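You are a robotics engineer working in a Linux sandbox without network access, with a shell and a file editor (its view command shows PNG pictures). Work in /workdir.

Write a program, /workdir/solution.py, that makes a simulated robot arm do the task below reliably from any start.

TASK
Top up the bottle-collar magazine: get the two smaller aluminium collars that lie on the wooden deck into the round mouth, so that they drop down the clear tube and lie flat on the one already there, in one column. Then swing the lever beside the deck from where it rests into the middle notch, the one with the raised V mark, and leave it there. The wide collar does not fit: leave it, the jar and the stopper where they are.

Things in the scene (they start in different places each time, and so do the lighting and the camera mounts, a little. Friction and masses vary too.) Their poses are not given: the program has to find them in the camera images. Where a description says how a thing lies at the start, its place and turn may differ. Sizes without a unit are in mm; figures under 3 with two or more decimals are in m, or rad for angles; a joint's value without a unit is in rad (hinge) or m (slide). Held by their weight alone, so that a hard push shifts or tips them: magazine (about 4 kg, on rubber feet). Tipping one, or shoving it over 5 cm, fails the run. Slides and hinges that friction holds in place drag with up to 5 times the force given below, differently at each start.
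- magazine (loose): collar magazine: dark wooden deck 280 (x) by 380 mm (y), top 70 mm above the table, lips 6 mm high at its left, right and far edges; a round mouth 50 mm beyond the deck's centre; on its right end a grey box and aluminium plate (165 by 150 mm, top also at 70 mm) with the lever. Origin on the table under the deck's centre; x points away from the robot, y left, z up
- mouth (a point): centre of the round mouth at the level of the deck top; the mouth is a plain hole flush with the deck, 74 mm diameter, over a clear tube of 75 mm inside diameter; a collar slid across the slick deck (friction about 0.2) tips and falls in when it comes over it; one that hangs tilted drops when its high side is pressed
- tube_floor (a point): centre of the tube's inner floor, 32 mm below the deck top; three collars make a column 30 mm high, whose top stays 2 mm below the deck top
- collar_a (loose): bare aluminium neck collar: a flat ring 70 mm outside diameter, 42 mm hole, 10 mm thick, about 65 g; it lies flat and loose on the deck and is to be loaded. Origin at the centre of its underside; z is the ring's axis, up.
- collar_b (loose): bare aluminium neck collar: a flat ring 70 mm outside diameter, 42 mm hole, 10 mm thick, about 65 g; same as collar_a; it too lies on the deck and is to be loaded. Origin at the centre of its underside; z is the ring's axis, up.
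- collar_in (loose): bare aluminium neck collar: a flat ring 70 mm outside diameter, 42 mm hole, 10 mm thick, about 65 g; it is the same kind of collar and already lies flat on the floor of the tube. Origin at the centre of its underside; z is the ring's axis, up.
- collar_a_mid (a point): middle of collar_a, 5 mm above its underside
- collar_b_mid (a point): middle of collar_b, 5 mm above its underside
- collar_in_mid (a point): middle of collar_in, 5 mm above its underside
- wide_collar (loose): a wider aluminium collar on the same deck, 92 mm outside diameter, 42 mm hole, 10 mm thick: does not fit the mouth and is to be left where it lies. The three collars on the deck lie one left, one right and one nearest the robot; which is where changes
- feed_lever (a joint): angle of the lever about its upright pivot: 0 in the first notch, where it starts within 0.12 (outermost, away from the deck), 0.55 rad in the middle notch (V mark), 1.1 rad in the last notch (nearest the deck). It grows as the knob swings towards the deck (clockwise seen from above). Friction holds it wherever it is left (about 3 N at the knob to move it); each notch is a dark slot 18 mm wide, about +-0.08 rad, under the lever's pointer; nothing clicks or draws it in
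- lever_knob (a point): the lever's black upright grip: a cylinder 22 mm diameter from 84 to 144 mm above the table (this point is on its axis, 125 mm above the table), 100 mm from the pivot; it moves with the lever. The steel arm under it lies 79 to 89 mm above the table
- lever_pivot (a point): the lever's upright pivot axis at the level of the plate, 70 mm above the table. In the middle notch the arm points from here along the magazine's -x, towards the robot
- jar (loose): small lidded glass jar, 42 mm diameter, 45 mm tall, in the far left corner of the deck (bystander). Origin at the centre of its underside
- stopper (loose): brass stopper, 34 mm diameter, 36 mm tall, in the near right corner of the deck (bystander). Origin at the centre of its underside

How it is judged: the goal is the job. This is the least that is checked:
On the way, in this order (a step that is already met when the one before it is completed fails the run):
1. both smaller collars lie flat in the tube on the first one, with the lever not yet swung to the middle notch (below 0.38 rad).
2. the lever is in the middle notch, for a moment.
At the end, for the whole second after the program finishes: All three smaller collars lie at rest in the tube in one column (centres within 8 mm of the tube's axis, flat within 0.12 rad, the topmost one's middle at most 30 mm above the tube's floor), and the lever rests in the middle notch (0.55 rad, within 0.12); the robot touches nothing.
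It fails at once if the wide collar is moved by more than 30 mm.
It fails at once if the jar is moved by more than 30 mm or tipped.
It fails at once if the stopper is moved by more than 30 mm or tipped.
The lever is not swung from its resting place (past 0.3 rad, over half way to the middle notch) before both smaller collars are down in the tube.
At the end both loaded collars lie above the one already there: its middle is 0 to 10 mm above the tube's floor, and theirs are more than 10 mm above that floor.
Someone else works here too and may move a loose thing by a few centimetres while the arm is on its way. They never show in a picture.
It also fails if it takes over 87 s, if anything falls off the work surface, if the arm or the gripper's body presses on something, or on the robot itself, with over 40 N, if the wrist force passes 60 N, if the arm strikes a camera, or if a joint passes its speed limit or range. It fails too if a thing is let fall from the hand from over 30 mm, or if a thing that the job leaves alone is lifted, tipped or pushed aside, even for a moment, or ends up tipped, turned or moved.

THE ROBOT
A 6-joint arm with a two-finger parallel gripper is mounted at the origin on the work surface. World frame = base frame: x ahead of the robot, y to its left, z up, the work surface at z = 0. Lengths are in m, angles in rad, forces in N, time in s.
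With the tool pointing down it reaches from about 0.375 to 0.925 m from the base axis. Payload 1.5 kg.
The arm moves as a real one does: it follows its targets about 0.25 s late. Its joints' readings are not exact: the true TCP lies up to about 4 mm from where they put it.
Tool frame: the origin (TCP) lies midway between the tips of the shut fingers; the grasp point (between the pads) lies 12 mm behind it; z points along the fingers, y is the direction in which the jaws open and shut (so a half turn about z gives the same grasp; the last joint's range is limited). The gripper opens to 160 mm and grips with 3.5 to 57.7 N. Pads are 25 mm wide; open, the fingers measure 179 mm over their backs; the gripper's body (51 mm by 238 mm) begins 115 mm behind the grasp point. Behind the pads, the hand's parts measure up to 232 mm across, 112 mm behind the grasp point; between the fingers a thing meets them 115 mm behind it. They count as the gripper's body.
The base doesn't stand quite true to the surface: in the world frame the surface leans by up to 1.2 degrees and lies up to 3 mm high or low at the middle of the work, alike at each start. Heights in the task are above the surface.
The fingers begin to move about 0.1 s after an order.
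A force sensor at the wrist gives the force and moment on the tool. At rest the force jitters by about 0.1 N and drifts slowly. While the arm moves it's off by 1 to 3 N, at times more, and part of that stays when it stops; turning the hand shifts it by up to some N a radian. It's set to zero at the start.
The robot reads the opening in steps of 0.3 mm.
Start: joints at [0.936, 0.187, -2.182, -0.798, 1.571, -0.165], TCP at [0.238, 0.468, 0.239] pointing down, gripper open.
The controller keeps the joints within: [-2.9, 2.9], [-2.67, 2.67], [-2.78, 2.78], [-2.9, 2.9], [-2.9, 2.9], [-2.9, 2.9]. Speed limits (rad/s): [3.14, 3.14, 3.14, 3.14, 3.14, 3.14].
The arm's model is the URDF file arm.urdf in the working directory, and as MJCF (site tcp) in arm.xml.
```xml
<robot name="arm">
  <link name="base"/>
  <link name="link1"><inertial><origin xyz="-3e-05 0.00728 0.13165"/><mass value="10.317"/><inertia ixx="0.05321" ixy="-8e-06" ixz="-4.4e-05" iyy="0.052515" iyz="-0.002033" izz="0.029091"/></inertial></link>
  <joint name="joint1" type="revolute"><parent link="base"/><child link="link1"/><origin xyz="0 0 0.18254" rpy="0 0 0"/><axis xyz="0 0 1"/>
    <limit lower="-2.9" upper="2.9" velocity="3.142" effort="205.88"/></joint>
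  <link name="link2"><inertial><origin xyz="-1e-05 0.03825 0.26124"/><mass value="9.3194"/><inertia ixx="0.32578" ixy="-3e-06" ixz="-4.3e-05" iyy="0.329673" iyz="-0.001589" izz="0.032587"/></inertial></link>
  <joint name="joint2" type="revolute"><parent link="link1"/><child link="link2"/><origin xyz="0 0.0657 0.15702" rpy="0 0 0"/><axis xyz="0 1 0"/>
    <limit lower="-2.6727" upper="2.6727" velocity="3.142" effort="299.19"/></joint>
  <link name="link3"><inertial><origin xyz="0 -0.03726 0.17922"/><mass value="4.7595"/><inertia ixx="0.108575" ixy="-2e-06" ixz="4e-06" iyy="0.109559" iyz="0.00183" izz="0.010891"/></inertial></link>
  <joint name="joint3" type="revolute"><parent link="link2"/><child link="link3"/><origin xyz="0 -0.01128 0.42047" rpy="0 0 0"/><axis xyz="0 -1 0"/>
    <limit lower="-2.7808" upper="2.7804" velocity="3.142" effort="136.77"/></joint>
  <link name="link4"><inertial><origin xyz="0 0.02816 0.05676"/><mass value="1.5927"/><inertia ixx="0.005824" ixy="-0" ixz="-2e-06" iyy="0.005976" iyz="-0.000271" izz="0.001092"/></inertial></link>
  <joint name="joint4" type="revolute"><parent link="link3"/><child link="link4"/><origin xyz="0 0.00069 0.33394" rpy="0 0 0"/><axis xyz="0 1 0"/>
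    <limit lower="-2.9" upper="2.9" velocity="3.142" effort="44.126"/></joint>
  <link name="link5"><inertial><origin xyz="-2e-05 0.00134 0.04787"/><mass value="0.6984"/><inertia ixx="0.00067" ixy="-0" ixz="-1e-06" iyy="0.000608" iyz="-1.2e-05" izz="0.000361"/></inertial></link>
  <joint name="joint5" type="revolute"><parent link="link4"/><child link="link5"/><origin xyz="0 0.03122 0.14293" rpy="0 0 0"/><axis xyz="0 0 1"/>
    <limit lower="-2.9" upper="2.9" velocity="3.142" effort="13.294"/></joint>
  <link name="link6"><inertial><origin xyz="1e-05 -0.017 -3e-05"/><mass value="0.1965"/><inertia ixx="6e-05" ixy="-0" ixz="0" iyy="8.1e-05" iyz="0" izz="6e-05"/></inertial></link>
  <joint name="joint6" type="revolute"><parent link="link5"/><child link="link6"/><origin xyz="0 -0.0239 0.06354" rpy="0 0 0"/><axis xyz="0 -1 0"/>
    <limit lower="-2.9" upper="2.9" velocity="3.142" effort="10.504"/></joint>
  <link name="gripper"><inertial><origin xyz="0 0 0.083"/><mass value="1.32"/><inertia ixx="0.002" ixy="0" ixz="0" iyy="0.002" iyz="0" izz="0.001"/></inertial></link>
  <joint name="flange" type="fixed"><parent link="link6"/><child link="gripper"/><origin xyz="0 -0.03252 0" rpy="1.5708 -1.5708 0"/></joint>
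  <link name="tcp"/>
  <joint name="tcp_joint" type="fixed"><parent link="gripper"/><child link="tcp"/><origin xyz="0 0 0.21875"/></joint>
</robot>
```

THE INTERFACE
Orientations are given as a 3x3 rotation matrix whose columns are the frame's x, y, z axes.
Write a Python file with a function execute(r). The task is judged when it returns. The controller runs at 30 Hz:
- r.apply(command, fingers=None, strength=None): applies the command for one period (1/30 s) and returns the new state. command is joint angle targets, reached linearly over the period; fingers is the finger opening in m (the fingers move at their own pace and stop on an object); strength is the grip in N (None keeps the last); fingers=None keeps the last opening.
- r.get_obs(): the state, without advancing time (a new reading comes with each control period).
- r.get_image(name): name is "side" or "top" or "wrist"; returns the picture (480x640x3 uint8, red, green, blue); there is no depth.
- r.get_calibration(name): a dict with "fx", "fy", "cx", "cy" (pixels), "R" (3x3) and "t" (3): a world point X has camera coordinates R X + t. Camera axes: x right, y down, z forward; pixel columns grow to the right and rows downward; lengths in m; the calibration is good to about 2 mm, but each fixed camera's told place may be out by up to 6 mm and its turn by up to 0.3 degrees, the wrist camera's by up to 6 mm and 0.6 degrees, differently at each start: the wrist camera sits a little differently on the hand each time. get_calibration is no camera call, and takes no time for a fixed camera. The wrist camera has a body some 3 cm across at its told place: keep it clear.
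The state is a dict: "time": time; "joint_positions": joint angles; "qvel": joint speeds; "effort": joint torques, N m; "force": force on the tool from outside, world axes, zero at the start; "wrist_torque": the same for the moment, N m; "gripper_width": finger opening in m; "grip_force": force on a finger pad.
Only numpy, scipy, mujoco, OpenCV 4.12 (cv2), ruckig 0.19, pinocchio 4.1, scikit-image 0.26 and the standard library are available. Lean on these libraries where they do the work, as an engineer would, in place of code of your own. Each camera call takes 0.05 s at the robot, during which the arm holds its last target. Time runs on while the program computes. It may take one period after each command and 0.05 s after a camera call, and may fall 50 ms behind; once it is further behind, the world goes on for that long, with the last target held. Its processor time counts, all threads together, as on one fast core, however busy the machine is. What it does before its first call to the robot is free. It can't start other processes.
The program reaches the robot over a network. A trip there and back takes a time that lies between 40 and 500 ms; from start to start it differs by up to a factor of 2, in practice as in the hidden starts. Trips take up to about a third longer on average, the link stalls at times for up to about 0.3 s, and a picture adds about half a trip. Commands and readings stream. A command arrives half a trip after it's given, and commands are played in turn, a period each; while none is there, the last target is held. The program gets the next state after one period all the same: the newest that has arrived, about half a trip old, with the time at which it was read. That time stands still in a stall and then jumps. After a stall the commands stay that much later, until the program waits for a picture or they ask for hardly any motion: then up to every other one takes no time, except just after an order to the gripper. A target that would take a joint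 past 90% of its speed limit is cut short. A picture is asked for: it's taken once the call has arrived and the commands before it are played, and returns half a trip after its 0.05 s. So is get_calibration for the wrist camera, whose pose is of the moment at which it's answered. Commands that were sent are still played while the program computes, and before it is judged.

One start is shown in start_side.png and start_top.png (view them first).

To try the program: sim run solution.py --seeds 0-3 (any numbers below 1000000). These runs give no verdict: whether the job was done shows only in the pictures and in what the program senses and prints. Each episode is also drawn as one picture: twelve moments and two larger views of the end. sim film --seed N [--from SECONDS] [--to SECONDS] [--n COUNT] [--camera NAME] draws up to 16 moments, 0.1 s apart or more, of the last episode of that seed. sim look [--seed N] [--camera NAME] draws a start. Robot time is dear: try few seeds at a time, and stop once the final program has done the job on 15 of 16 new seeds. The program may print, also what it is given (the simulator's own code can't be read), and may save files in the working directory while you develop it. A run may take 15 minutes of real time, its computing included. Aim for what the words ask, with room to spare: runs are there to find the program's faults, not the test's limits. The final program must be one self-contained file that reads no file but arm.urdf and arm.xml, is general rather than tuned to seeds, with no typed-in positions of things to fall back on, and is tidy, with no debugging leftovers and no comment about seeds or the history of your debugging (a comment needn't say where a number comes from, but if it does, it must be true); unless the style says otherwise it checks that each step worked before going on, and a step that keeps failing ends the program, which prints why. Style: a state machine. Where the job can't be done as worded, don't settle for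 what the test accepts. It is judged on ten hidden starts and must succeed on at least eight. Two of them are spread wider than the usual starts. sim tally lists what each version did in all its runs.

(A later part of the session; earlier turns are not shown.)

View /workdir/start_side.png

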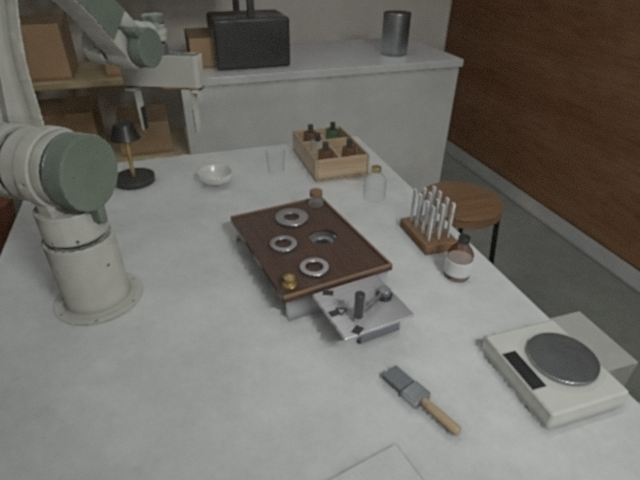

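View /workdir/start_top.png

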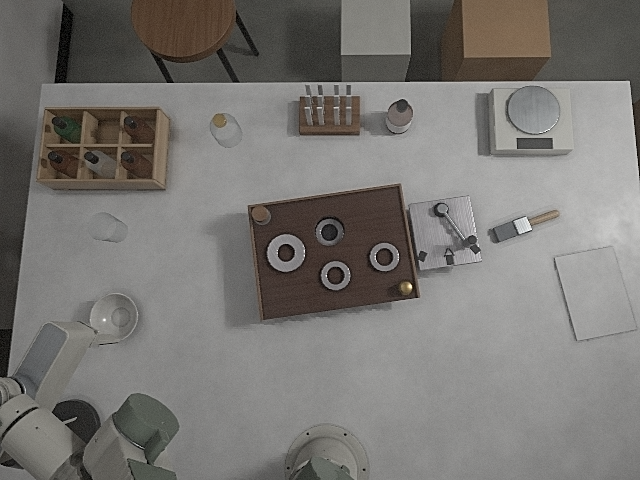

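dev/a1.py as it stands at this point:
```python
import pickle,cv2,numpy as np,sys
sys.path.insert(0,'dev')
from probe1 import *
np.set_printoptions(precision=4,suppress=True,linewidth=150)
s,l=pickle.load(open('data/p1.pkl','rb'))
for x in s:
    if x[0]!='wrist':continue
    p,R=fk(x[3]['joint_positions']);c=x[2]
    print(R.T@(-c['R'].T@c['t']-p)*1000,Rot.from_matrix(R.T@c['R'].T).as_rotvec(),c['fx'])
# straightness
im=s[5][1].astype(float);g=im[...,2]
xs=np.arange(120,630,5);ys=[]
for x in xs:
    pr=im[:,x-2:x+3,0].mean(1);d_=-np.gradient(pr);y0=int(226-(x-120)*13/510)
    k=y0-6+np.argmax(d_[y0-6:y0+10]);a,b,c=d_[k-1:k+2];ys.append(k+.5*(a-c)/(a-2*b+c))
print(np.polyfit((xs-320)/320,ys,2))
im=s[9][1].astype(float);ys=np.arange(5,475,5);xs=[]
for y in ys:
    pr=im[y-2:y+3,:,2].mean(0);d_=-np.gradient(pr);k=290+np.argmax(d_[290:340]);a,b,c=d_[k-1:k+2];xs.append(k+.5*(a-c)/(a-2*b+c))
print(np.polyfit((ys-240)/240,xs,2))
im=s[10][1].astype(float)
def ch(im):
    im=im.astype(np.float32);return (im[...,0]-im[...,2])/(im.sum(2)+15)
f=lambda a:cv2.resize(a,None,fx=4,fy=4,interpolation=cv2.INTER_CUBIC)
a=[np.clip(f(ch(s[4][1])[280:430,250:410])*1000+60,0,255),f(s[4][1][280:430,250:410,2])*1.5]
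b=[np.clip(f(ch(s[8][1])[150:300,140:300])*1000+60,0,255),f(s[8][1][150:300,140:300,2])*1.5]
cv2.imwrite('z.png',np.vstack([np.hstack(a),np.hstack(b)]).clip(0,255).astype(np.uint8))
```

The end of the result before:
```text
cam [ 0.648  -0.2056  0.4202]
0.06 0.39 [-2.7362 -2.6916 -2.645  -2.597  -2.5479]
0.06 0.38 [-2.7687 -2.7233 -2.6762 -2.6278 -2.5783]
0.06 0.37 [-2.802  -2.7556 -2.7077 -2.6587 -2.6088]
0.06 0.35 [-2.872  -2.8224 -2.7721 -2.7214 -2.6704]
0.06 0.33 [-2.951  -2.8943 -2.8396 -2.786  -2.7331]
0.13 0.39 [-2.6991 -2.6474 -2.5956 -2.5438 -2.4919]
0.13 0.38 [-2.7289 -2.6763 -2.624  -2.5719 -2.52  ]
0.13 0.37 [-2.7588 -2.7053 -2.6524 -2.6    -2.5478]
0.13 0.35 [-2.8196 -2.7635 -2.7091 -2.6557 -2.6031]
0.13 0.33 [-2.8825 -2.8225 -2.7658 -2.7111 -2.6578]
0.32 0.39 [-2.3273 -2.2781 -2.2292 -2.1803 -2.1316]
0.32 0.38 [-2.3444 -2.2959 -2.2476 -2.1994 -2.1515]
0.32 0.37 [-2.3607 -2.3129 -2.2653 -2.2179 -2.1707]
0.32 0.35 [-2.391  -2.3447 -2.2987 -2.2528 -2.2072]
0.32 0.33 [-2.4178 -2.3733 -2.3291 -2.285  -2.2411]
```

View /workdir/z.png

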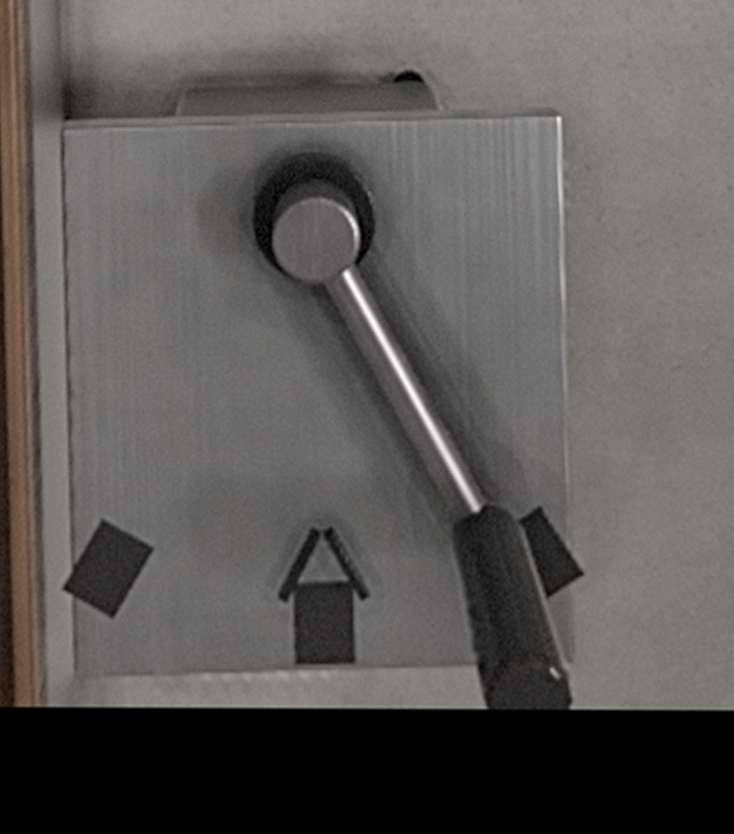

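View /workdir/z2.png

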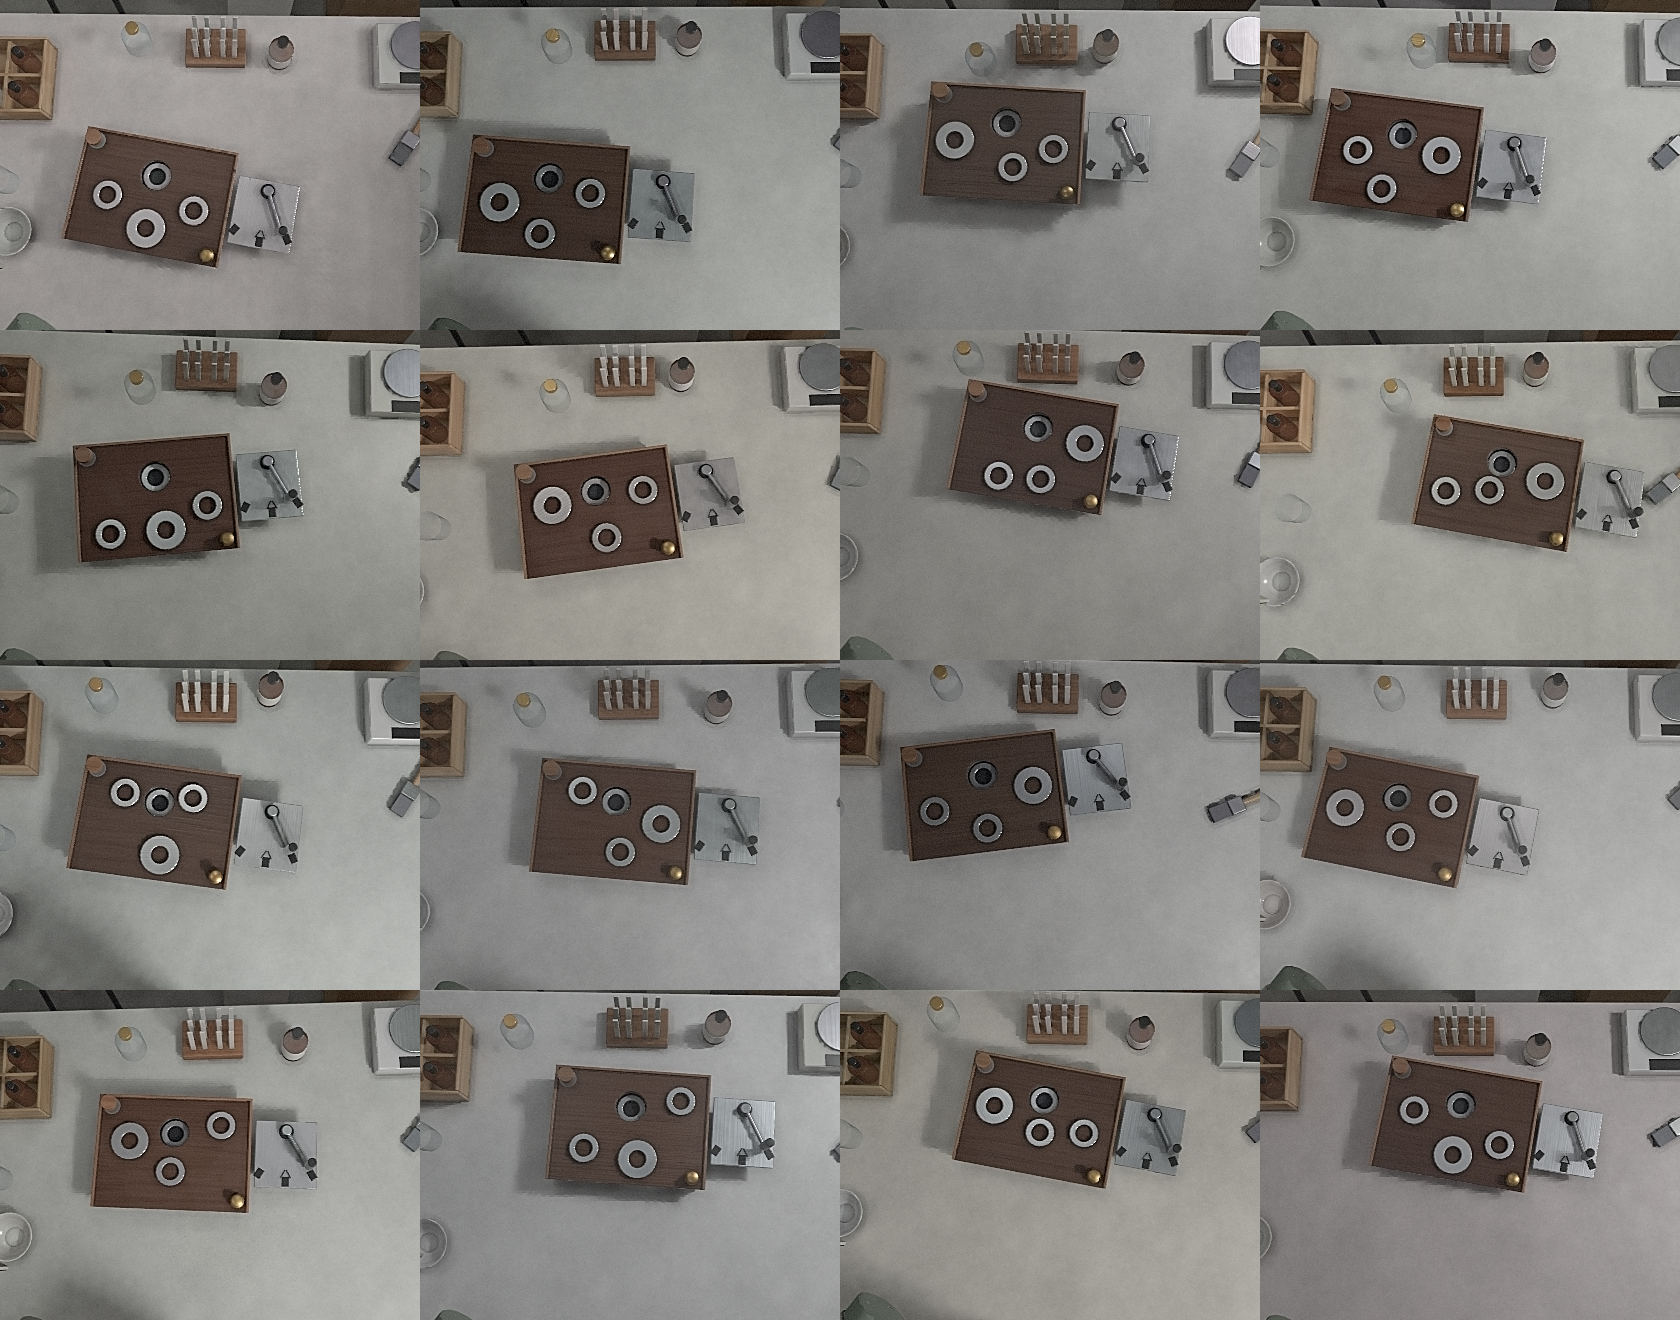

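```bash
cd /workdir; cat > solution.py <<'E'
"""Load two collars into the magazine's tube, then swing the lever to the middle notch.

A collar is held from inside, by spreading the fingers in its hole, so that it can be lowered
down the tube and let go just above the column. The top camera only finds the deck. All else is
measured with the wrist camera, whose mount is first calibrated against the finger pads.
Lengths are in m, angles in rad, forces in N.
"""
import itertools
from collections import Counter, namedtuple
from enum import Enum, auto

import cv2
import mujoco
import numpy as np
from scipy.ndimage import gaussian_filter1d, map_coordinates
from scipy.optimize import least_squares
from scipy.spatial.transform import Rotation, Slerp

cv2.setNumThreads(1)

# The magazine and the collars.
DECK_HEIGHT = 0.070
DECK_SIZE = np.array([0.280, 0.380])
DECK_THICKNESS = 0.008
MOUTH_RADIUS = 0.037
COLLAR_RADIUS = 0.035
HOLE_RADIUS = 0.021
COLLAR_THICKNESS = 0.010
FIRST_COLLAR_DEPTH = 0.022          # deck top to the top of the collar already in the tube
COLLARS_TO_LOAD = 2

# The lever. Heights are above its plate.
MOUTH_TO_PIVOT = np.array([0.012, -0.275, 0.0])     # magazine axes; only aims the camera
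NOTCH_ANGLES = (0.0, 0.55, 1.1)
MIDDLE_NOTCH = NOTCH_ANGLES[1]
NOTCH_DISTANCE = 0.124
NOTCH_SIZE = np.array([0.024, 0.018])
HUB_RADIUS = 0.018
KNOB_DISTANCE = 0.100
KNOB_RADIUS = 0.011
KNOB_HEIGHTS = (0.014, 0.074)

# The hand.
PAD_THICKNESS = 0.0028
PAD_HALF_WIDTH = 0.01125
PAD_LENGTH = 0.0663
FULL_OPENING = 0.160
UPRIGHT_REACH = 0.388               # nearer the base than this, the hand has to lean
LEAN_PER_METRE = 3.6

# Heights of the fingertips above the deck.
SURVEY_HEIGHT = 0.25
LEVER_VIEW_HEIGHT = 0.13
TRAVEL_HEIGHT = 0.065
KNOB_PUSH_HEIGHT = 0.043
HOVER_HEIGHT = 0.024
GRIP_HEIGHT = 0.0025

MOUTH_VIEW_SETBACK = 0.070          # puts the wrist camera straight above the mouth
RELEASE_GAP = 0.0025
COLLAR_GRIP = 10.0
LEVER_GRIP = 50.0
CONTACT_FORCE = 7.0
LEVER_FORCE = 30.0
LEVER_TOLERANCE = 0.04
FLAT_TOLERANCE = 0.09

RATE = 30
TIME_LIMIT = 84.0
MAX_SETBACKS = 4
UP = np.array([0.0, 0.0, 1.0])

Collar = namedtuple("Collar", "top normal")         # centre and normal of the upper face
Lever = namedtuple("Lever", "pivot yaw angle")      # yaw is the magazine's


class Abort(Exception):
    """The job cannot be finished."""


def turn(yaw):
    return Rotation.from_euler("z", yaw).as_matrix()


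def horizontal_distance(a, b):
    return np.linalg.norm((a - b)[:2])


def tilt_of(collar):
    return np.arccos(min(1.0, collar.normal[2]))


# ---------------------------------------------------------------------------- pictures

class Camera:
    """A pinhole camera at `position`, with its axes in the columns of `axes`."""

    def __init__(self, matrix, position, axes):
        self.matrix, self.position, self.axes = matrix, position, axes

    @classmethod
    def from_calibration(cls, c):
        matrix = np.array([[c["fx"], 0, c["cx"]], [0, c["fy"], c["cy"]], [0, 0, 1.0]])
        axes = np.asarray(c["R"]).T
        return cls(matrix, -axes @ c["t"], axes)

    def carried(self, position, axes):
        """This camera after a rigid motion."""
        return Camera(self.matrix, position + axes @ self.position, axes @ self.axes)

    def project(self, points):
        pixels = (points - self.position) @ self.axes @ self.matrix.T
        return pixels[..., :2] / pixels[..., 2:]


class View:
    """A picture, the camera that took it, and the pixels that the hand leaves free."""

    def __init__(self, image, camera, free=None):
        self.camera = camera
        red, green, self.blue = cv2.split(image.astype(np.float32))
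        self.grey = (red + green + self.blue) / 3
        self.free = np.ones_like(red) if free is None else free
        red, green, grey = (cv2.GaussianBlur(c, (0, 0), 1) for c in (red, green, self.grey))
        redness = (red - green) / (3 * grey + 15)
        reddish = redness[::4, ::4][redness[::4, ::4] > 0.04]
        self.redness = redness / (np.median(reddish) if reddish.size else 1.0)
        self.wood = np.clip(2 * self.redness - 0.5, 0, 1)


class Plan:
    """A square, level grid around `centre`, onto which pictures are rectified."""

    def __init__(self, centre, half_size, step, yaw=0.0):
        self.step, self.half = step, round(half_size / step)
        self.basis = turn(yaw)[:, :2] * step
        self.origin = centre - self.basis @ [self.half, self.half]

    def point(self, column, row):
        return self.origin + self.basis @ [column, row]

    def rectify(self, channel, camera):
        homography = camera.matrix @ camera.axes.T @ np.c_[self.basis, self.origin - camera.position]
        return cv2.warpPerspective(channel, homography, (2 * self.half + 1,) * 2,
                                   flags=cv2.INTER_LINEAR | cv2.WARP_INVERSE_MAP)

    def offsets(self, half_size):
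        n = round(half_size / self.step)
        return np.meshgrid(*[np.arange(-n, n + 1) * self.step] * 2)

    def best(self, score):
        _, value, _, place = cv2.minMaxLoc(score)
        return value, self.point(*place)


def correlate(channel, kernel):
    return cv2.filter2D(channel, -1, kernel.astype(np.float32), borderType=cv2.BORDER_CONSTANT)


def wood_shares(view, plan, bands):
    """For each grid point, the share of wood in each (inner, outer) band around it."""
    free = plan.rectify(view.free, view.camera)
    wood = plan.rectify(view.wood, view.camera) * free
    shares = []
    for inner, outer in bands:
        radius = np.hypot(*plan.offsets(outer))
        band = (radius >= inner) & (radius <= outer)
        seen = correlate(free, band / band.sum())
        share = correlate(wood, band / band.sum()) / np.maximum(seen, 1e-3)
        shares.append(np.where(seen > 0.3, share, np.float32(0.5)))
    return shares


def sample(channel, pixels):
    return map_coordinates(channel, [pixels[..., 1], pixels[..., 0]], order=1, mode="constant")


def edge_normals(pixels, pixels_ahead):
    along = pixels_ahead - pixels
    along /= np.linalg.norm(along, axis=-1, keepdims=True)
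    return np.stack([along[..., 1], -along[..., 0]], axis=-1)


def fit_outline(channel, free, outline, start, reaches, min_slope, prior=None):
    """Fit a model's outline to the edges in `channel`.

    outline(x) gives pixels on the outline and pixels a little further along it, running with the
    bright side on the left. Each round looks for the edges within one of `reaches` pixels.
    `prior` holds weights that draw the parameters to `start`.
    Returns the parameters and the share of the visible outline that lies on an edge.
    """
    x = start = np.asarray(start, float)
    prior = np.zeros_like(start) if prior is None else np.asarray(prior)
    for reach in reaches:
        pixels, ahead = outline(x)
        normals = edge_normals(pixels, ahead)
        offsets = np.arange(-reach - 2, reach + 2.1, 0.5)
        rays = pixels[:, None] + offsets[None, :, None] * normals[:, None]
        slope = 2 * gaussian_filter1d(sample(channel, rays), 1.5, axis=1, order=1)
        rows, peak = np.arange(len(slope)), slope[:, 4:-4].argmax(axis=1) + 4
        before, top, after = (slope[rows, peak + i] for i in (-1, 0, 1))
        shift = np.clip((after - before) / np.maximum(2 * top - before - after, 1e-9), -1, 1) / 4
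        edges = pixels + (offsets[peak] + shift)[:, None] * normals
        visible = sample(free, rays).min(axis=1) > 0.5
        used = visible & (top > min_slope)
        if used.sum() < 0.25 * len(used):
            return x, 0.0

        def misfit(p):
            return ((outline(p)[0] - edges) * normals).sum(axis=1)[used]

        x = least_squares(lambda p: np.r_[misfit(p), prior * (p - start)], x, loss="cauchy",
                          f_scale=max(0.5, reach / 4), x_scale="jac", ftol=1e-3, max_nfev=12).x
    return x, np.count_nonzero(np.abs(misfit(x)) < 1.0) / visible.sum()


ANGLES = np.linspace(0, 2 * np.pi, 60, endpoint=False)
CIRCLE = np.c_[np.cos(ANGLES), np.sin(ANGLES), 0 * ANGLES]
TANGENTS = np.c_[-np.sin(ANGLES), np.cos(ANGLES), 0 * ANGLES]


# ---------------------------------------------------------------------------- finding things

def calibrate_mount(image, mount, opening):
    """The wrist camera in the tool frame, corrected from the pads' edges; None if they are unclear."""
    x, y, z = PAD_HALF_WIDTH, opening / 2 + PAD_THICKNESS, -PAD_LENGTH
    ends = np.array([[[x, -y, z], [x, -y, 0]], [[-x, -y, z], [x, -y, z]],
                     [[x, y, 0], [x, y, z]], [[x, y, z], [-x, y, z]]])
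    lines = ends[:, 1] - ends[:, 0]
    points = (ends[:, :1] + np.linspace(0.08, 0.92, 24)[:, None] * lines[:, None]).reshape(-1, 3)
    ahead = points + 1e-3 * np.repeat(lines, 24, axis=0)
    grey = image.mean(axis=2, dtype=np.float32)

    shifts = np.array(list(itertools.product(np.arange(-0.009, 0.0091, 0.001), repeat=3)))
    normals = edge_normals(mount.project(points[::4]), mount.project(ahead[::4]))
    pixels = mount.project(points[None, ::4] - shifts[:, None])
    shade = np.log(cv2.GaussianBlur(grey, (0, 0), 1.5) + 10)
    contrast = sample(shade, pixels + 3 * normals) - sample(shade, pixels - 3 * normals)
    shift = shifts[np.clip(contrast, -0.6, 0.6).sum(axis=1).argmax()]

    def corrected(p):
        axes = Rotation.from_rotvec(p[3:]).as_matrix() @ mount.axes
        return Camera(mount.matrix, mount.position + p[:3], axes)

    def outline(p):
        camera = corrected(p)
        return camera.project(points), camera.project(ahead)

    p, quality = fit_outline(grey, np.ones_like(grey), outline, np.r_[shift, 0, 0, 0], (6, 3, 2), 3.0,
                             prior=[0, 0, 0, 40, 40, 40])
    return corrected(p) if quality > 0.75 and np.linalg.norm(p[:3]) < 0.014 else None


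def find_deck(view):
    """The centre and yaw of the deck-sized patch of wood within the arm's reach, or None."""
    found = []
    for yaw in np.arange(-0.7, 0.71, 0.035):
        plan = Plan(np.array([0.6, 0.0, DECK_HEIGHT]), 0.55, 0.005, yaw)
        wood = plan.rectify(view.wood, view.camera)
        size = np.round(DECK_SIZE / plan.step).astype(int) + 1
        inside, around = (cv2.boxFilter(wood, -1, tuple(s.tolist()), normalize=False,
                                        borderType=cv2.BORDER_CONSTANT) for s in (size, size + 8))
        found.append((*plan.best((2 * inside - around) / float(size.prod())), yaw))
    score, centre, yaw = max(found, key=lambda f: f[0])
    return (centre, yaw) if score > 0.45 else None


def fit_collar(view, top, tilt_weight, normal=UP):
    """Fit a collar's upper face, starting from `top` and `normal`. Returns it and the fit's quality."""
    tangents = np.vstack([TANGENTS, -TANGENTS])

    def outline(p):
        axes = Rotation.from_rotvec([p[3], p[4], 0]).as_matrix()
        rims = np.vstack([CIRCLE * (COLLAR_RADIUS - p[5]), CIRCLE * (HOLE_RADIUS + p[5])])
        points = p[:3] + rims @ axes.T
        return view.camera.project(points), view.camera.project(points + 1e-4 * tangents @ axes.T)

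    p, quality = fit_outline(view.blue, view.free, outline, np.r_[top, -normal[1], normal[0], 0.0003],
                             (9, 5, 3, 2), 2.5, prior=[0, 0, 0, tilt_weight, tilt_weight, 2000])
    return Collar(p[:3], Rotation.from_rotvec([p[3], p[4], 0]).apply(UP)), quality


def find_collars(view, near, half_size):
    """The smaller collars that lie on the deck around `near`, a point level with their tops."""
    plan = Plan(near, half_size + 0.046, 0.002)
    hole, face, around = wood_shares(view, plan, [(0, 0.018), (0.023, 0.033), (0.038, 0.044)])
    score = np.minimum(hole, around) - face
    collars = []
    for _ in range(COLLARS_TO_LOAD + 1):
        _, value, _, place = cv2.minMaxLoc(score)
        if value < 0.45:
            break
        cv2.circle(score, place, round(0.05 / plan.step), 0, -1)
        collar, quality = fit_collar(view, plan.point(*place), tilt_weight=300)
        if quality > 0.55 and abs(collar.top[2] - near[2]) < 0.02:
            collars.append(collar)
    return collars


def find_mouth(view, near, half_size):
    """The mouth's centre around `near`, taken to be at the height of `near`; or None."""
    plan = Plan(near, half_size + 0.046, 0.002)
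    hole, rim, around = wood_shares(view, plan, [(0, 0.018), (0.023, 0.035), (0.038, 0.045)])
    score, centre = plan.best(around - np.maximum(hole, rim))
    if score < 0.45:
        return None

    def outline(p):
        # The opening is bounded by the wall's lower edge wherever the camera sees the wall.
        points = np.r_[p[:2], near[2]] + CIRCLE * p[2]
        sees_wall = ((points - view.camera.position) * CIRCLE).sum(axis=1) > 0
        points = points - np.outer(sees_wall, UP) * DECK_THICKNESS
        return view.camera.project(points), view.camera.project(points - 1e-4 * TANGENTS)

    p, quality = fit_outline(cv2.GaussianBlur(view.wood, (0, 0), 1), view.free, outline,
                             np.r_[centre[:2], MOUTH_RADIUS], (9, 5, 3), 0.04)
    return np.r_[p[:2], near[2]] if quality > 0.5 and abs(p[2] - MOUTH_RADIUS) < 0.003 else None


def find_column_top(view, mouth):
    """The uppermost collar in the mouth, or None."""
    depths = FIRST_COLLAR_DEPTH - COLLAR_THICKNESS * np.arange(COLLARS_TO_LOAD + 1)
    fits = [fit_collar(view, mouth - depth * UP, tilt_weight=20) for depth in depths]
    collar, quality = max(fits, key=lambda f: f[1])
    return collar if quality > 0.5 else None


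def knob_place(lever, angle):
    """The knob's axis, level with the plate, when the lever stands at `angle`."""
    return lever.pivot + turn(lever.yaw + MIDDLE_NOTCH - angle) @ [-KNOB_DISTANCE, 0, 0]


def find_lever(view, near, yaw):
    """Find the plate by its dark hub and notches, then the angle by the knob's dark shape; or None."""
    shade = np.log(view.grey + 10)
    grid = Plan(near, 0.21, 0.0015)
    x, y = grid.offsets(0.145)
    gaps = [np.hypot(x, y) - HUB_RADIUS]
    for angle in NOTCH_ANGLES:
        c, s = np.cos(MIDDLE_NOTCH - angle), np.sin(MIDDLE_NOTCH - angle)
        gaps.append(np.maximum(np.abs(c * x + s * y + NOTCH_DISTANCE) - NOTCH_SIZE[0] / 2,
                               np.abs(c * y - s * x) - NOTCH_SIZE[1] / 2))
    kernel = 0
    for gap in gaps:
        inside, around = (gap < 0) & (gap > -0.006), (gap > 0) & (gap < 0.005)
        kernel = kernel + (around / around.sum() - inside / inside.sum()) / len(gaps)
    found = []
    for candidate in yaw + np.arange(-0.15, 0.151, 0.015):
        plan = Plan(near, 0.21, grid.step, candidate)
        free = plan.rectify(view.free, view.camera) > 0.99
        flat = np.where(free, plan.rectify(shade, view.camera), np.median(shade[::8, ::8]))
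        score = cv2.matchTemplate(flat, kernel.astype(np.float32), cv2.TM_CCORR)
        _, value, _, place = cv2.minMaxLoc(score)
        found.append((value, plan.point(*np.add(place, len(kernel) // 2)), candidate))
    score, pivot, yaw = max(found, key=lambda f: f[0])
    if score < 0.2:
        return None

    plate = Lever(pivot, yaw, None)
    angles, contrasts = np.arange(-0.25, 1.3, 0.01), []
    for angle in angles:
        ends = view.camera.project(knob_place(plate, angle) + np.outer(KNOB_HEIGHTS, UP)[:, None]
                                   + KNOB_RADIUS * CIRCLE[::3])
        hull = cv2.convexHull(ends.reshape(-1, 2).astype(np.float32))[:, 0]
        sides = np.roll(hull, -1, axis=0) - hull
        pixels = hull[:, None] + np.linspace(0.1, 0.9, 5)[:, None] * sides[:, None]
        outward = edge_normals(hull, hull + sides)[:, None]
        steps = sum(sample(shade, pixels + d * outward) - sample(shade, pixels - d * outward)
                    for d in (2, 4, 6)) / 3
        contrasts.append(np.average(steps.mean(axis=1), weights=np.linalg.norm(sides, axis=1)))
    if max(contrasts) < 0.15:
        return None
    return Lever(pivot, yaw, angles[np.argmax(contrasts)])


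# ---------------------------------------------------------------------------- the arm

def hand_axes(yaw, *places):
    """The hand pointing down at `yaw`, leaning only as far as it must to reach all `places`."""
    nearest = min(np.hypot(*place[:2]) for place in places)
    lean = max(0.0, UPRIGHT_REACH - nearest) * LEAN_PER_METRE
    return Rotation.from_euler("zy", [yaw, lean]).as_matrix() @ np.diag([1.0, -1.0, -1.0])


class Arm:
    """Cartesian motion, fingers and wrist pictures. `position` and `axes` are the TCP's target."""

    def __init__(self, robot, model):
        self.robot, self.model, self.data = robot, model, mujoco.MjData(model)
        self.state = robot.get_obs()
        self.target = np.array(self.state["joint_positions"])
        self.position, self.axes = self.forward(self.target)
        self.opening, self.strength = FULL_OPENING, COLLAR_GRIP
        wrist = Camera.from_calibration(robot.get_calibration("wrist"))
        position, axes = self.forward(robot.get_obs()["joint_positions"])
        self.mount = wrist.carried(-axes.T @ position, axes.T)

    def forward(self, joints):
        self.data.qpos[:] = joints
        mujoco.mj_kinematics(self.model, self.data)
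        return self.data.site_xpos[0].copy(), self.data.site_xmat[0].reshape(3, 3).copy()

    def inverse(self, position, axes):
        joints, jacobian = self.target.copy(), np.zeros((6, 6))
        for _ in range(10):
            now, now_axes = self.forward(joints)
            error = np.r_[position - now, 0.5 * np.cross(now_axes.T, axes.T).sum(axis=0)]
            if np.abs(error).max() < 2e-5:
                break
            mujoco.mj_comPos(self.model, self.data)
            mujoco.mj_jacSite(self.model, self.data, jacobian[:3], jacobian[3:], 0)
            joints += np.linalg.solve(jacobian.T @ jacobian + 1e-6 * np.eye(6), jacobian.T @ error)
        if np.abs(error).max() > 1e-3 or np.any(np.abs(joints) > self.model.jnt_range[:, 1] - 0.005):
            raise Abort(f"the arm cannot reach {position.round(3)}")
        return joints

    def step(self):
        self.state = self.robot.apply(self.target, fingers=self.opening, strength=self.strength)

    def hold(self, seconds):
        for _ in range(round(seconds * RATE)):
            self.step()

    def lag(self):
        """How far the joint readings put the TCP from its target."""
        return np.linalg.norm(self.forward(self.state["joint_positions"])[0] - self.position)

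    def resting_force(self):
        readings = []
        for _ in range(4):
            self.step()
            readings.append(self.state["force"])
        return np.mean(readings, axis=0)

    def follow(self, pose_at, seconds, pressed=None):
        """Run along pose_at(0..1). Stops and returns False as soon as pressed() is true."""
        for t in np.linspace(0, 1, int(max(seconds, 0.3) * RATE) + 1)[1:]:
            position, axes = pose_at(t * t * (3 - 2 * t))
            self.target = self.inverse(position, axes)
            self.position, self.axes = position, axes
            self.step()
            if pressed and pressed():
                return False
        return True

    def move(self, position, axes=None, speed=0.25, pressed=None):
        """Move in a straight line, at a mean of `speed` or less."""
        start, axes = self.position, self.axes if axes is None else axes
        rotations = Rotation.from_matrix([self.axes, axes])
        slerp, distance = Slerp([0, 1], rotations), np.linalg.norm(position - start)
        angle = (rotations[0].inv() * rotations[1]).magnitude()
        seconds = max(distance / speed, 2.0 * np.sqrt(distance), angle / 0.8)
        return self.follow(lambda s: (start + s * (position - start), slerp(s).as_matrix()), seconds, pressed)

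    def move_to_height(self, height, **options):
        return self.move(np.r_[self.position[:2], height], **options)

    def settle(self, tolerance=0.001, pressed=None):
        """Wait for the arm to reach its target. Returns False if it does not, or if pressed() is true."""
        for _ in range(3 * RATE):
            self.step()
            if pressed and pressed():
                return False
            if self.lag() < tolerance:
                return True
        return False

    def force_watch(self, limit):
        """A test for a force of over `limit` beyond the present one."""
        rest = self.resting_force()
        return lambda: np.linalg.norm(self.state["force"] - rest) > limit

    def set_fingers(self, opening, strength=COLLAR_GRIP):
        self.opening, self.strength = opening, strength

    def wait_for_fingers(self):
        """Wait until the fingers reach their opening, or move and then stop. Returns their opening."""
        widths = {}
        for _ in range(round(2.5 * RATE)):
            self.step()
            now, width = self.state["time"], self.state["gripper_width"]
            widths[now] = width
            recent = [w for t, w in widths.items() if t > now - 0.2]
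            stopped = len(recent) > 3 and np.ptp(recent) < 0.0005 and np.ptp(list(widths.values())) > 0.003
            if stopped or abs(width - self.opening) < 0.001:
                break
        return width

    def picture(self):
        """A wrist picture, taken once the arm and the fingers have all but stopped."""
        self.hold(0.55)
        for _ in range(5):
            before = self.state["time"]
            image = self.robot.get_image("wrist")
            self.state = self.robot.get_obs()
            if self.state["time"] > before and self.lag() < 0.002:
                return image
            self.hold(0.2)
        raise Abort("the arm does not come to rest at its target")

    def look(self):
        image = self.picture()
        free = np.ones(image.shape[:2], np.float32)
        inner = self.state["gripper_width"] / 2 - 0.002
        for side in (-1, 1):
            corners = np.array([[x, side * y, z] for z, thickness in ((0.002, 0.013), (-0.12, 0.018))
                                for x in (-0.014, 0.014) for y in (inner, inner + thickness)])
            cv2.fillConvexPoly(free, cv2.convexHull(self.mount.project(corners).astype(np.int32)), 0)
        body_row = self.mount.project(np.array([-PAD_HALF_WIDTH, 0, -PAD_LENGTH]))[1]
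        free[int(body_row):] = 0
        return View(image, self.mount.carried(*self.forward(self.state["joint_positions"])), free)


# ---------------------------------------------------------------------------- the job

class State(Enum):
    FIND_DECK = auto()
    CALIBRATE = auto()
    SURVEY = auto()
    INSPECT_TUBE = auto()
    APPROACH_COLLAR = auto()
    GRIP_COLLAR = auto()
    AIM_COLLAR = auto()
    LOWER_COLLAR = auto()
    INSPECT_LEVER = auto()
    SWING_LEVER = auto()
    DONE = auto()


class Job:
    """The state machine. Each state is the method of its name and returns the next state."""

    def __init__(self, robot, model):
        self.robot, self.arm = robot, Arm(robot, model)
        self.state, self.setbacks = State.FIND_DECK, Counter()
        self.centre = self.yaw = None       # of the deck
        self.mouth = None                   # its height is the deck's, once the tube is inspected
        self.first_top = None               # height of the top of the collar already in the tube
        self.loaded = 0
        self.collars = []                   # still on the deck, next one first
        self.held = None                    # the collar in the hand, in the tool frame
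        self.lever = None
        self.swings = 0

    def run(self):
        while self.state is not State.DONE:
            if self.arm.state["time"] > TIME_LIMIT:
                raise Abort("out of time")
            self.state = getattr(self, self.state.name.lower())()

    def setback(self, reason, next_state):
        self.setbacks[self.state] += 1
        self.report(reason)
        if self.setbacks[self.state] >= MAX_SETBACKS:
            raise Abort(f"it keeps failing: {reason}")
        return next_state

    def report(self, text):
        print(f"{self.arm.state['time']:5.1f} s {self.state.name}: {text}")

    def rise(self, height):
        """Go straight up to `height` above the deck, unless already higher."""
        deck = (self.centre if self.mouth is None else self.mouth)[2]
        if self.arm.position[2] < deck + height - 0.002:
            self.arm.move_to_height(deck + height)

    def mouth_view_place(self, height):
        return self.mouth + turn(self.yaw) @ [-MOUTH_VIEW_SETBACK, 0, height]

    def go_to_survey(self):
        place = self.centre + turn(self.yaw) @ [0, self.arm.mount.position[1], SURVEY_HEIGHT]
        self.arm.move(place, hand_axes(self.yaw, place), speed=0.3)

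    def find_deck(self):
        camera = Camera.from_calibration(self.robot.get_calibration("top"))
        deck = find_deck(View(self.robot.get_image("top"), camera))
        if deck is None:
            return self.setback("no deck in the top picture", State.FIND_DECK)
        self.centre, self.yaw = deck
        return State.CALIBRATE

    def calibrate(self):
        self.arm.set_fingers(0.09 - 0.015 * self.setbacks[self.state])
        self.go_to_survey()
        self.arm.wait_for_fingers()
        image = self.arm.picture()
        mount = calibrate_mount(image, self.arm.mount, self.arm.state["gripper_width"])
        if mount is None:
            return self.setback("the finger pads are unclear in the wrist picture", State.CALIBRATE)
        self.arm.mount = mount
        return State.SURVEY

    def survey(self):
        self.rise(TRAVEL_HEIGHT)
        self.arm.set_fingers(FULL_OPENING)
        self.go_to_survey()
        view = self.arm.look()
        self.collars = find_collars(view, self.centre + COLLAR_THICKNESS * UP, 0.22)
        if self.collars and self.first_top is None:
            self.centre[2] = np.mean([c.top[2] for c in self.collars]) - COLLAR_THICKNESS
        mouth = find_mouth(view, self.centre, 0.14)
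        if mouth is None:
            return self.setback("the mouth is not in sight", State.SURVEY)
        self.mouth = mouth if self.first_top is None else np.r_[mouth[:2], self.mouth[2]]
        self.centre[:2] = (mouth - turn(self.yaw) @ [0.05, 0, 0])[:2]
        self.collars.sort(key=lambda c: horizontal_distance(c.top, mouth))
        return State.INSPECT_TUBE

    def inspect_tube(self):
        self.arm.set_fingers(0.0)
        self.rise(HOVER_HEIGHT)
        place = self.mouth_view_place(TRAVEL_HEIGHT)
        self.arm.move(place, hand_axes(self.yaw, place))
        view = self.arm.look()
        mouth = find_mouth(view, self.mouth, 0.06)
        top = None if mouth is None else find_column_top(view, mouth)
        if top is None:
            return self.setback("no collar seen in the mouth", State.SURVEY)
        if self.first_top is None:
            self.first_top = top.top[2]
        self.mouth = np.r_[mouth[:2], self.first_top + FIRST_COLLAR_DEPTH]
        level = (top.top[2] - self.first_top) / COLLAR_THICKNESS
        self.report(f"column {1 + level:.2f} collars high, top tilted by {tilt_of(top):.3f} rad")
        if tilt_of(top) > FLAT_TOLERANCE or abs(level - round(level)) > 0.35:
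            return self.setback("the top collar does not lie flat", State.INSPECT_TUBE)
        self.loaded = round(level)
        if self.loaded >= COLLARS_TO_LOAD:
            return State.INSPECT_LEVER
        if not self.collars:
            return self.setback("a collar is missing", State.SURVEY)
        return State.APPROACH_COLLAR

    def approach_collar(self):
        """Bring the shut fingers over the hole, and look again until the collar is right below."""
        top = self.collars[0].top
        axes = hand_axes(self.yaw, top, self.mouth_view_place(0))
        self.arm.set_fingers(0.0)
        self.arm.move(top + (TRAVEL_HEIGHT - COLLAR_THICKNESS) * UP, axes)
        for _ in range(3):
            self.arm.move(top + (HOVER_HEIGHT - COLLAR_THICKNESS) * UP, speed=0.08)
            seen = find_collars(self.arm.look(), top, 0.06)
            if not seen:
                break
            collar = min(seen, key=lambda c: horizontal_distance(c.top, top))
            moved, top = horizontal_distance(collar.top, top), collar.top
            if moved < 0.008:
                self.collars[0] = collar
                return State.GRIP_COLLAR
            self.report(f"the collar is {1000 * moved:.0f} mm from where it was")
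            self.arm.move(self.arm.position, hand_axes(self.yaw, top, self.mouth_view_place(0)))
        return self.setback("the collar is not below the hand", State.SURVEY)

    def grip_collar(self):
        arm, top = self.arm, self.collars[0].top
        deck = top[2] - COLLAR_THICKNESS
        corner_drop = PAD_HALF_WIDTH * np.linalg.norm(arm.axes[:2, 2])
        pressed = arm.force_watch(CONTACT_FORCE)
        entered = (arm.move(top + 0.005 * UP, speed=0.03, pressed=pressed)
                   and arm.move_to_height(deck + GRIP_HEIGHT + corner_drop, speed=0.012, pressed=pressed)
                   and arm.settle(pressed=pressed))
        if not entered:
            arm.move_to_height(deck + HOVER_HEIGHT)
            return self.setback("the fingers met something on the way into the hole", State.APPROACH_COLLAR)
        arm.set_fingers(0.026)
        width = arm.wait_for_fingers()
        if not 0.009 < width < 0.023:
            arm.set_fingers(0.0)
            arm.wait_for_fingers()
            return self.setback(f"the fingers spread to {1000 * width:.0f} mm: no collar", State.SURVEY)
        self.collars.pop(0)
        arm.move_to_height(deck + HOVER_HEIGHT, speed=0.04)
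        return State.AIM_COLLAR

    def aim_collar(self):
        """Measure the held collar and the mouth in one picture."""
        arm = self.arm
        arm.move(self.mouth_view_place(HOVER_HEIGHT + 0.004 * self.setbacks[self.state]), speed=0.15)
        view = arm.look()
        if arm.state["gripper_width"] > 0.024:
            arm.set_fingers(0.0)
            return self.setback("the collar slipped off the fingers", State.SURVEY)
        position, axes = arm.forward(arm.state["joint_positions"])
        collar, quality = fit_collar(view, position + (COLLAR_THICKNESS - GRIP_HEIGHT) * UP, tilt_weight=20)
        mouth = find_mouth(view, self.mouth, 0.06)
        if quality < 0.4 or mouth is None:
            return self.setback("the held collar or the mouth is unclear", State.AIM_COLLAR)
        moved, self.mouth = horizontal_distance(mouth, self.mouth), mouth
        if moved > 0.02:
            return self.setback("the magazine has been moved", State.AIM_COLLAR)
        self.held = Collar(axes.T @ (collar.top - position), axes.T @ collar.normal)
        return State.LOWER_COLLAR

    def lower_collar(self):
        arm = self.arm
        held = Collar(arm.axes @ self.held.top, arm.axes @ self.held.normal)
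        middle = held.top - held.normal * COLLAR_THICKNESS / 2
        underside = held.top[2] - COLLAR_THICKNESS - COLLAR_RADIUS * np.sin(tilt_of(held))
        column = self.first_top + self.loaded * COLLAR_THICKNESS
        arm.move(np.r_[(self.mouth - middle)[:2], arm.position[2]], speed=0.12)
        arm.move_to_height(self.mouth[2] + 0.004 - underside, speed=0.04)
        arm.settle()
        pressed = arm.force_watch(CONTACT_FORCE)
        lowered = (arm.move_to_height(column + RELEASE_GAP - underside, speed=0.014, pressed=pressed)
                   and arm.settle(pressed=pressed))
        if not lowered:
            self.rise(HOVER_HEIGHT)
            return self.setback("the collar caught on the way down", State.AIM_COLLAR)
        arm.set_fingers(0.0)
        arm.wait_for_fingers()
        return State.INSPECT_TUBE

    def inspect_lever(self):
        self.rise(LEVER_VIEW_HEIGHT)
        self.arm.set_fingers(FULL_OPENING)
        pivot = self.mouth + turn(self.yaw) @ MOUTH_TO_PIVOT if self.lever is None else self.lever.pivot
        x, y, _ = self.arm.mount.position
        place = pivot + turn(self.yaw) @ [-x, y, LEVER_VIEW_HEIGHT + 0.02 * self.setbacks[self.state]]
        self.arm.move(place, hand_axes(self.yaw, place))
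        lever = find_lever(self.arm.look(), pivot, self.yaw)
        if lever is None:
            return self.setback("the lever is unclear in the picture", State.INSPECT_LEVER)
        self.lever, self.yaw = lever, lever.yaw
        self.report(f"lever at {lever.angle:.2f} rad")
        if abs(lever.angle - MIDDLE_NOTCH) <= LEVER_TOLERANCE:
            return State.DONE
        if self.swings:
            return self.setback("the lever is not in the middle notch", State.SWING_LEVER)
        return State.SWING_LEVER

    def swing_lever(self):
        """Take the knob loosely between the pads, so that it is only pushed along its arc."""
        arm, lever, play = self.arm, self.lever, 0.002
        goal = MIDDLE_NOTCH + np.sign(MIDDLE_NOTCH - lever.angle) * play / KNOB_DISTANCE

        def pose_at(s):
            angle = lever.angle + s * (goal - lever.angle)
            place = knob_place(lever, angle) + KNOB_PUSH_HEIGHT * UP
            return place, hand_axes(lever.yaw + MIDDLE_NOTCH - angle, place)

        place, axes = pose_at(0)
        arm.set_fingers(0.07, LEVER_GRIP)
        arm.move(np.r_[place[:2], lever.pivot[2] + KNOB_HEIGHTS[1] + 0.02], axes, speed=0.12)
        arm.settle(0.003)
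        pressed = arm.force_watch(CONTACT_FORCE)
        if not (arm.move(place, speed=0.05, pressed=pressed) and arm.settle(0.003, pressed)):
            return self.setback("the fingers met something above the knob", State.INSPECT_LEVER)
        pressed = arm.force_watch(LEVER_FORCE)
        arm.set_fingers(2 * (KNOB_RADIUS + play), LEVER_GRIP)
        arm.wait_for_fingers()
        swung = arm.follow(pose_at, abs(goal - lever.angle) / 0.3, pressed) and arm.settle(0.002, pressed)
        self.swings += 1
        arm.set_fingers(0.06, LEVER_GRIP)
        arm.wait_for_fingers()
        if not swung:
            return self.setback("the lever resists", State.INSPECT_LEVER)
        return State.INSPECT_LEVER


def execute(r):
    model = mujoco.MjModel.from_xml_path("arm.xml")
    job = Job(r, model)
    try:
        job.run()
        job.report("both collars are in the tube and the lever is in the middle notch")
    except Abort as reason:
        job.report(f"giving up, {reason}")
E
cat > dev/off1.py <<'E'
import sys,pickle,time;sys.path.insert(0,'.');sys.path.insert(0,'dev')
from solution import *
import solution as S
np.set_printoptions(precision=4,suppress=True,linewidth=150)
s,l=pickle.load(open('data/p1.pkl','rb'))
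_f=S.fit_outline
def fo(*a,**k):
    r=_f(*a,**k);print('     fit',r[0]*1e3,round(r[1],2));return r
S.fit_outline=fo
def T(f,*a):
    t=time.process_time();r=f(*a);print(f.__name__,r,'%.0f ms'%((time.process_time()-t)*1e3));return r
cam=Camera.from_calibration(s[0][2])
for k in range(5,21):T(find_deck,View(cv2.imread(f'pics/look_{k}.png')[...,::-1],cam))
c,yaw=T(find_deck,View(s[0][1],cam))
class Rb:
    def get_obs(_):return s[2][3]
    def get_calibration(_,n):return s[2][2]
arm=Arm(Rb(),mujoco.MjModel.from_xml_path('arm.xml'))
T(calibrate_mount,s[8][1],arm.mount,s[8][3]['gripper_width'])
arm.mount=T(calibrate_mount,s[4][1],arm.mount,s[4][3]['gripper_width'])
for i in(3,4,5,8,9,10):
    arm.state=s[i][3];arm.picture=lambda:s[i][1];v=T(arm.look)
    if i==10:T(find_lever,v,np.array([.51,-.21,.063]),0.);break
    T(find_collars,v,c+.01*UP,.22);m=T(find_mouth,v,np.r_[c[:2],.063],.14)
    if m is not None:T(find_column_top,v,m)
E
python dev/off1.py
```

```text
find_deck (array([0.4498, 0.1525, 0.07  ]), np.float64(-0.13999999999999946)) 69 ms
find_deck (array([0.4424, 0.2156, 0.07  ]), np.float64(-0.034999999999999365)) 58 ms
find_deck (array([0.5844, 0.1256, 0.07  ]), np.float64(-0.034999999999999365)) 65 ms
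find_deck (array([0.5547, 0.1908, 0.07  ]), np.float64(-0.10499999999999943)) 56 ms
find_deck (array([0.5191, 0.1473, 0.07  ]), np.float64(0.10500000000000076)) 70 ms
find_deck (array([0.4913, 0.0907, 0.07  ]), np.float64(0.1400000000000008)) 58 ms
find_deck (array([0.648 , 0.0538, 0.07  ]), np.float64(-0.13999999999999946)) 65 ms
find_deck (array([ 0.5641, -0.0597,  0.07  ]), np.float64(-0.1749999999999995)) 61 ms
find_deck (array([0.5351, 0.1476, 0.07  ]), np.float64(-0.10499999999999943)) 53 ms
find_deck (array([0.5383, 0.0494, 0.07  ]), np.float64(-0.0699999999999994)) 55 ms
find_deck (array([0.6003, 0.1768, 0.07  ]), np.float64(0.1400000000000008)) 52 ms
find_deck (array([0.5502, 0.2068, 0.07  ]), np.float64(-0.1749999999999995)) 53 ms
find_deck (array([0.5335, 0.1024, 0.07  ]), np.float64(-0.034999999999999365)) 55 ms
find_deck (array([0.6005, 0.015 , 0.07  ]), np.float64(-0.034999999999999365)) 70 ms
find_deck (array([0.6217, 0.0368, 0.07  ]), np.float64(-0.1749999999999995)) 58 ms
find_deck (array([0.6063, 0.0446, 0.07  ]), np.float64(-0.13999999999999946)) 55 ms
find_deck (array([0.453 , 0.0549, 0.07  ]), np.float64(0.0350000000000007)) 60 ms
     fit [-2.1815 -1.0731  5.1097 -1.5407  7.8879  3.0231] 1.0
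calibrate_mount <solution.Camera object at 0x7f0ff91cab10> 74 ms
     fit [-1.2299 -1.6662  5.6323 -4.8281  1.5692  0.9883] 1.0
calibrate_mount <solution.Camera object at 0x7f0ff91cae10> 75 ms
look <solution.View object at 0x7f0ff9e0e0a0> 8 ms
     fit [382.7324 177.2442  74.7951   0.1056  -0.0849   0.3435] 1.0
     fit [468.0717 -44.641   71.9898   0.141   -0.0857   0.2234] 1.0
     fit [ 530.9892 -193.1107   80.       -0.        0.        0.3   ] 0.0
find_collars [Collar(top=array([0.3827, 0.1772, 0.0748]), normal=array([-0.0001, -0.0001,  1.    ])), Collar(top=array([ 0.4681, -0.0446,  0.072 ]), normal=array([-0.0001, -0.0001,  1.    ]))] 93 ms
     fit [496.7307  59.975   37.474 ] 0.83
find_mouth [0.4967 0.06   0.063 ] 31 ms
     fit [495.8149  59.6766  41.081    2.9563 -35.2678   0.337 ] 0.86
     fit [495.8152  59.6767  41.0816   2.9472 -35.2628   0.3369] 0.86
     fit [495.816   59.6769  41.0838   2.9378 -35.2843   0.3369] 0.86
find_column_top Collar(top=array([0.4958, 0.0597, 0.0411]), normal=array([-0.0353, -0.003 ,  0.9994])) 73 ms
look <solution.View object at 0x7f0ff9e0e2b0> 12 ms
     fit [ 676.9892 -113.1107   80.       -0.        0.        0.3   ] 0.0
     fit [710.9892 -75.1107  80.      -0.       0.       0.3   ] 0.0
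     fit [712.9892 198.8893  80.      -0.       0.       0.3   ] 0.0
find_collars [] 59 ms
     fit [496.3514  60.3876  37.2292] 0.78
find_mouth [0.4964 0.0604 0.063 ] 39 ms
     fit [495.5035  60.0181  42.017  -11.7126  -8.4444   0.3311] 0.74
     fit [495.5242  60.0156  42.0527 -11.303   -8.1498   0.3271] 0.74
     fit [515.437   61.5064  97.2743 -36.8062 -77.9826   3.3057] 0.55
find_column_top Collar(top=array([0.4955, 0.06  , 0.042 ]), normal=array([-0.0084,  0.0117,  0.9999])) 77 ms
look <solution.View object at 0x7f0ff91f1590> 10 ms
     fit [467.6699 -44.4928  73.2069  -0.0387  -0.1264   0.2977] 1.0
     fit [ 676.9892 -113.1107   80.       -0.        0.        0.3   ] 0.0
     fit [710.9892 -75.1107  80.      -0.       0.       0.3   ] 0.0
find_collars [Collar(top=array([ 0.4677, -0.0445,  0.0732]), normal=array([-0.0001,  0.    ,  1.    ]))] 77 ms
     fit [496.5675  61.1229  36.8255] 0.93
find_mouth [0.4966 0.0611 0.063 ] 33 ms
     fit [493.9523  60.1077  37.4889  68.7573 -17.1317   0.4694] 0.78
     fit [493.7875  60.13    37.1045  69.7834 -15.389    0.4629] 0.78
     fit [513.7667  59.4889  93.7138   7.585   -3.568    2.9384] 0.4
find_column_top Collar(top=array([0.494 , 0.0601, 0.0375]), normal=array([-0.0171, -0.0687,  0.9975])) 81 ms
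look <solution.View object at 0x7f101e9ae490> 11 ms
     fit [469.0383 -45.2673  73.1723   0.2102  -0.3222   0.3937] 1.0
     fit [398.179   64.4123 122.7047  -0.0153  -0.1131  -3.1838] 1.0
     fit [686.9892 -69.1107  80.      -0.       0.       0.3   ] 0.0
find_collars [Collar(top=array([ 0.469 , -0.0453,  0.0732]), normal=array([-0.0003, -0.0002,  1.    ]))] 105 ms
     fit [497.1713  59.6467  37.608 ] 0.77
find_mouth [0.4972 0.0596 0.063 ] 37 ms
     fit [496.8503  59.4629  42.9731   3.568  -10.1019   0.3207] 0.9
     fit [496.8503  59.4629  42.9728   3.5653 -10.0991   0.3207] 0.9
     fit [496.8497  59.462   42.9685   3.5137 -10.0907   0.3207] 0.9
find_column_top Collar(top=array([0.4969, 0.0595, 0.043 ]), normal=array([-0.0101, -0.0036,  0.9999])) 71 ms
look <solution.View object at 0x7f0ff9e09370> 10 ms
     fit [468.5814 -43.1379  73.233    0.253    0.0791   0.3734] 1.0
     fit [694.9892 -93.1107  80.      -0.       0.       0.3   ] 0.0
     fit [706.9892 128.8893  80.      -0.       0.       0.3   ] 0.0
find_collars [Collar(top=array([ 0.4686, -0.0431,  0.0732]), normal=array([ 0.0001, -0.0003,  1.    ]))] 85 ms
     fit [496.7765  61.1619  37.4577] 0.67
find_mouth [0.4968 0.0612 0.063 ] 36 ms
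     fit [496.3872  61.0779  42.8143 -20.61   -19.7478   0.4786] 0.83
     fit [496.3856  61.0795  42.8081 -20.5666 -19.6657   0.4789] 0.83
     fit [500.8807  57.9212  60.8965 168.8872 560.3799   0.3518] 0.48
find_column_top Collar(top=array([0.4964, 0.0611, 0.0428]), normal=array([-0.0197,  0.0206,  0.9996])) 74 ms
look <solution.View object at 0x7f101e948f50> 8 ms
find_lever Lever(pivot=array([ 0.5161, -0.2128,  0.063 ]), yaw=np.float64(0.029999999999999832), angle=np.float64(0.5500000000000007)) 229 ms
```

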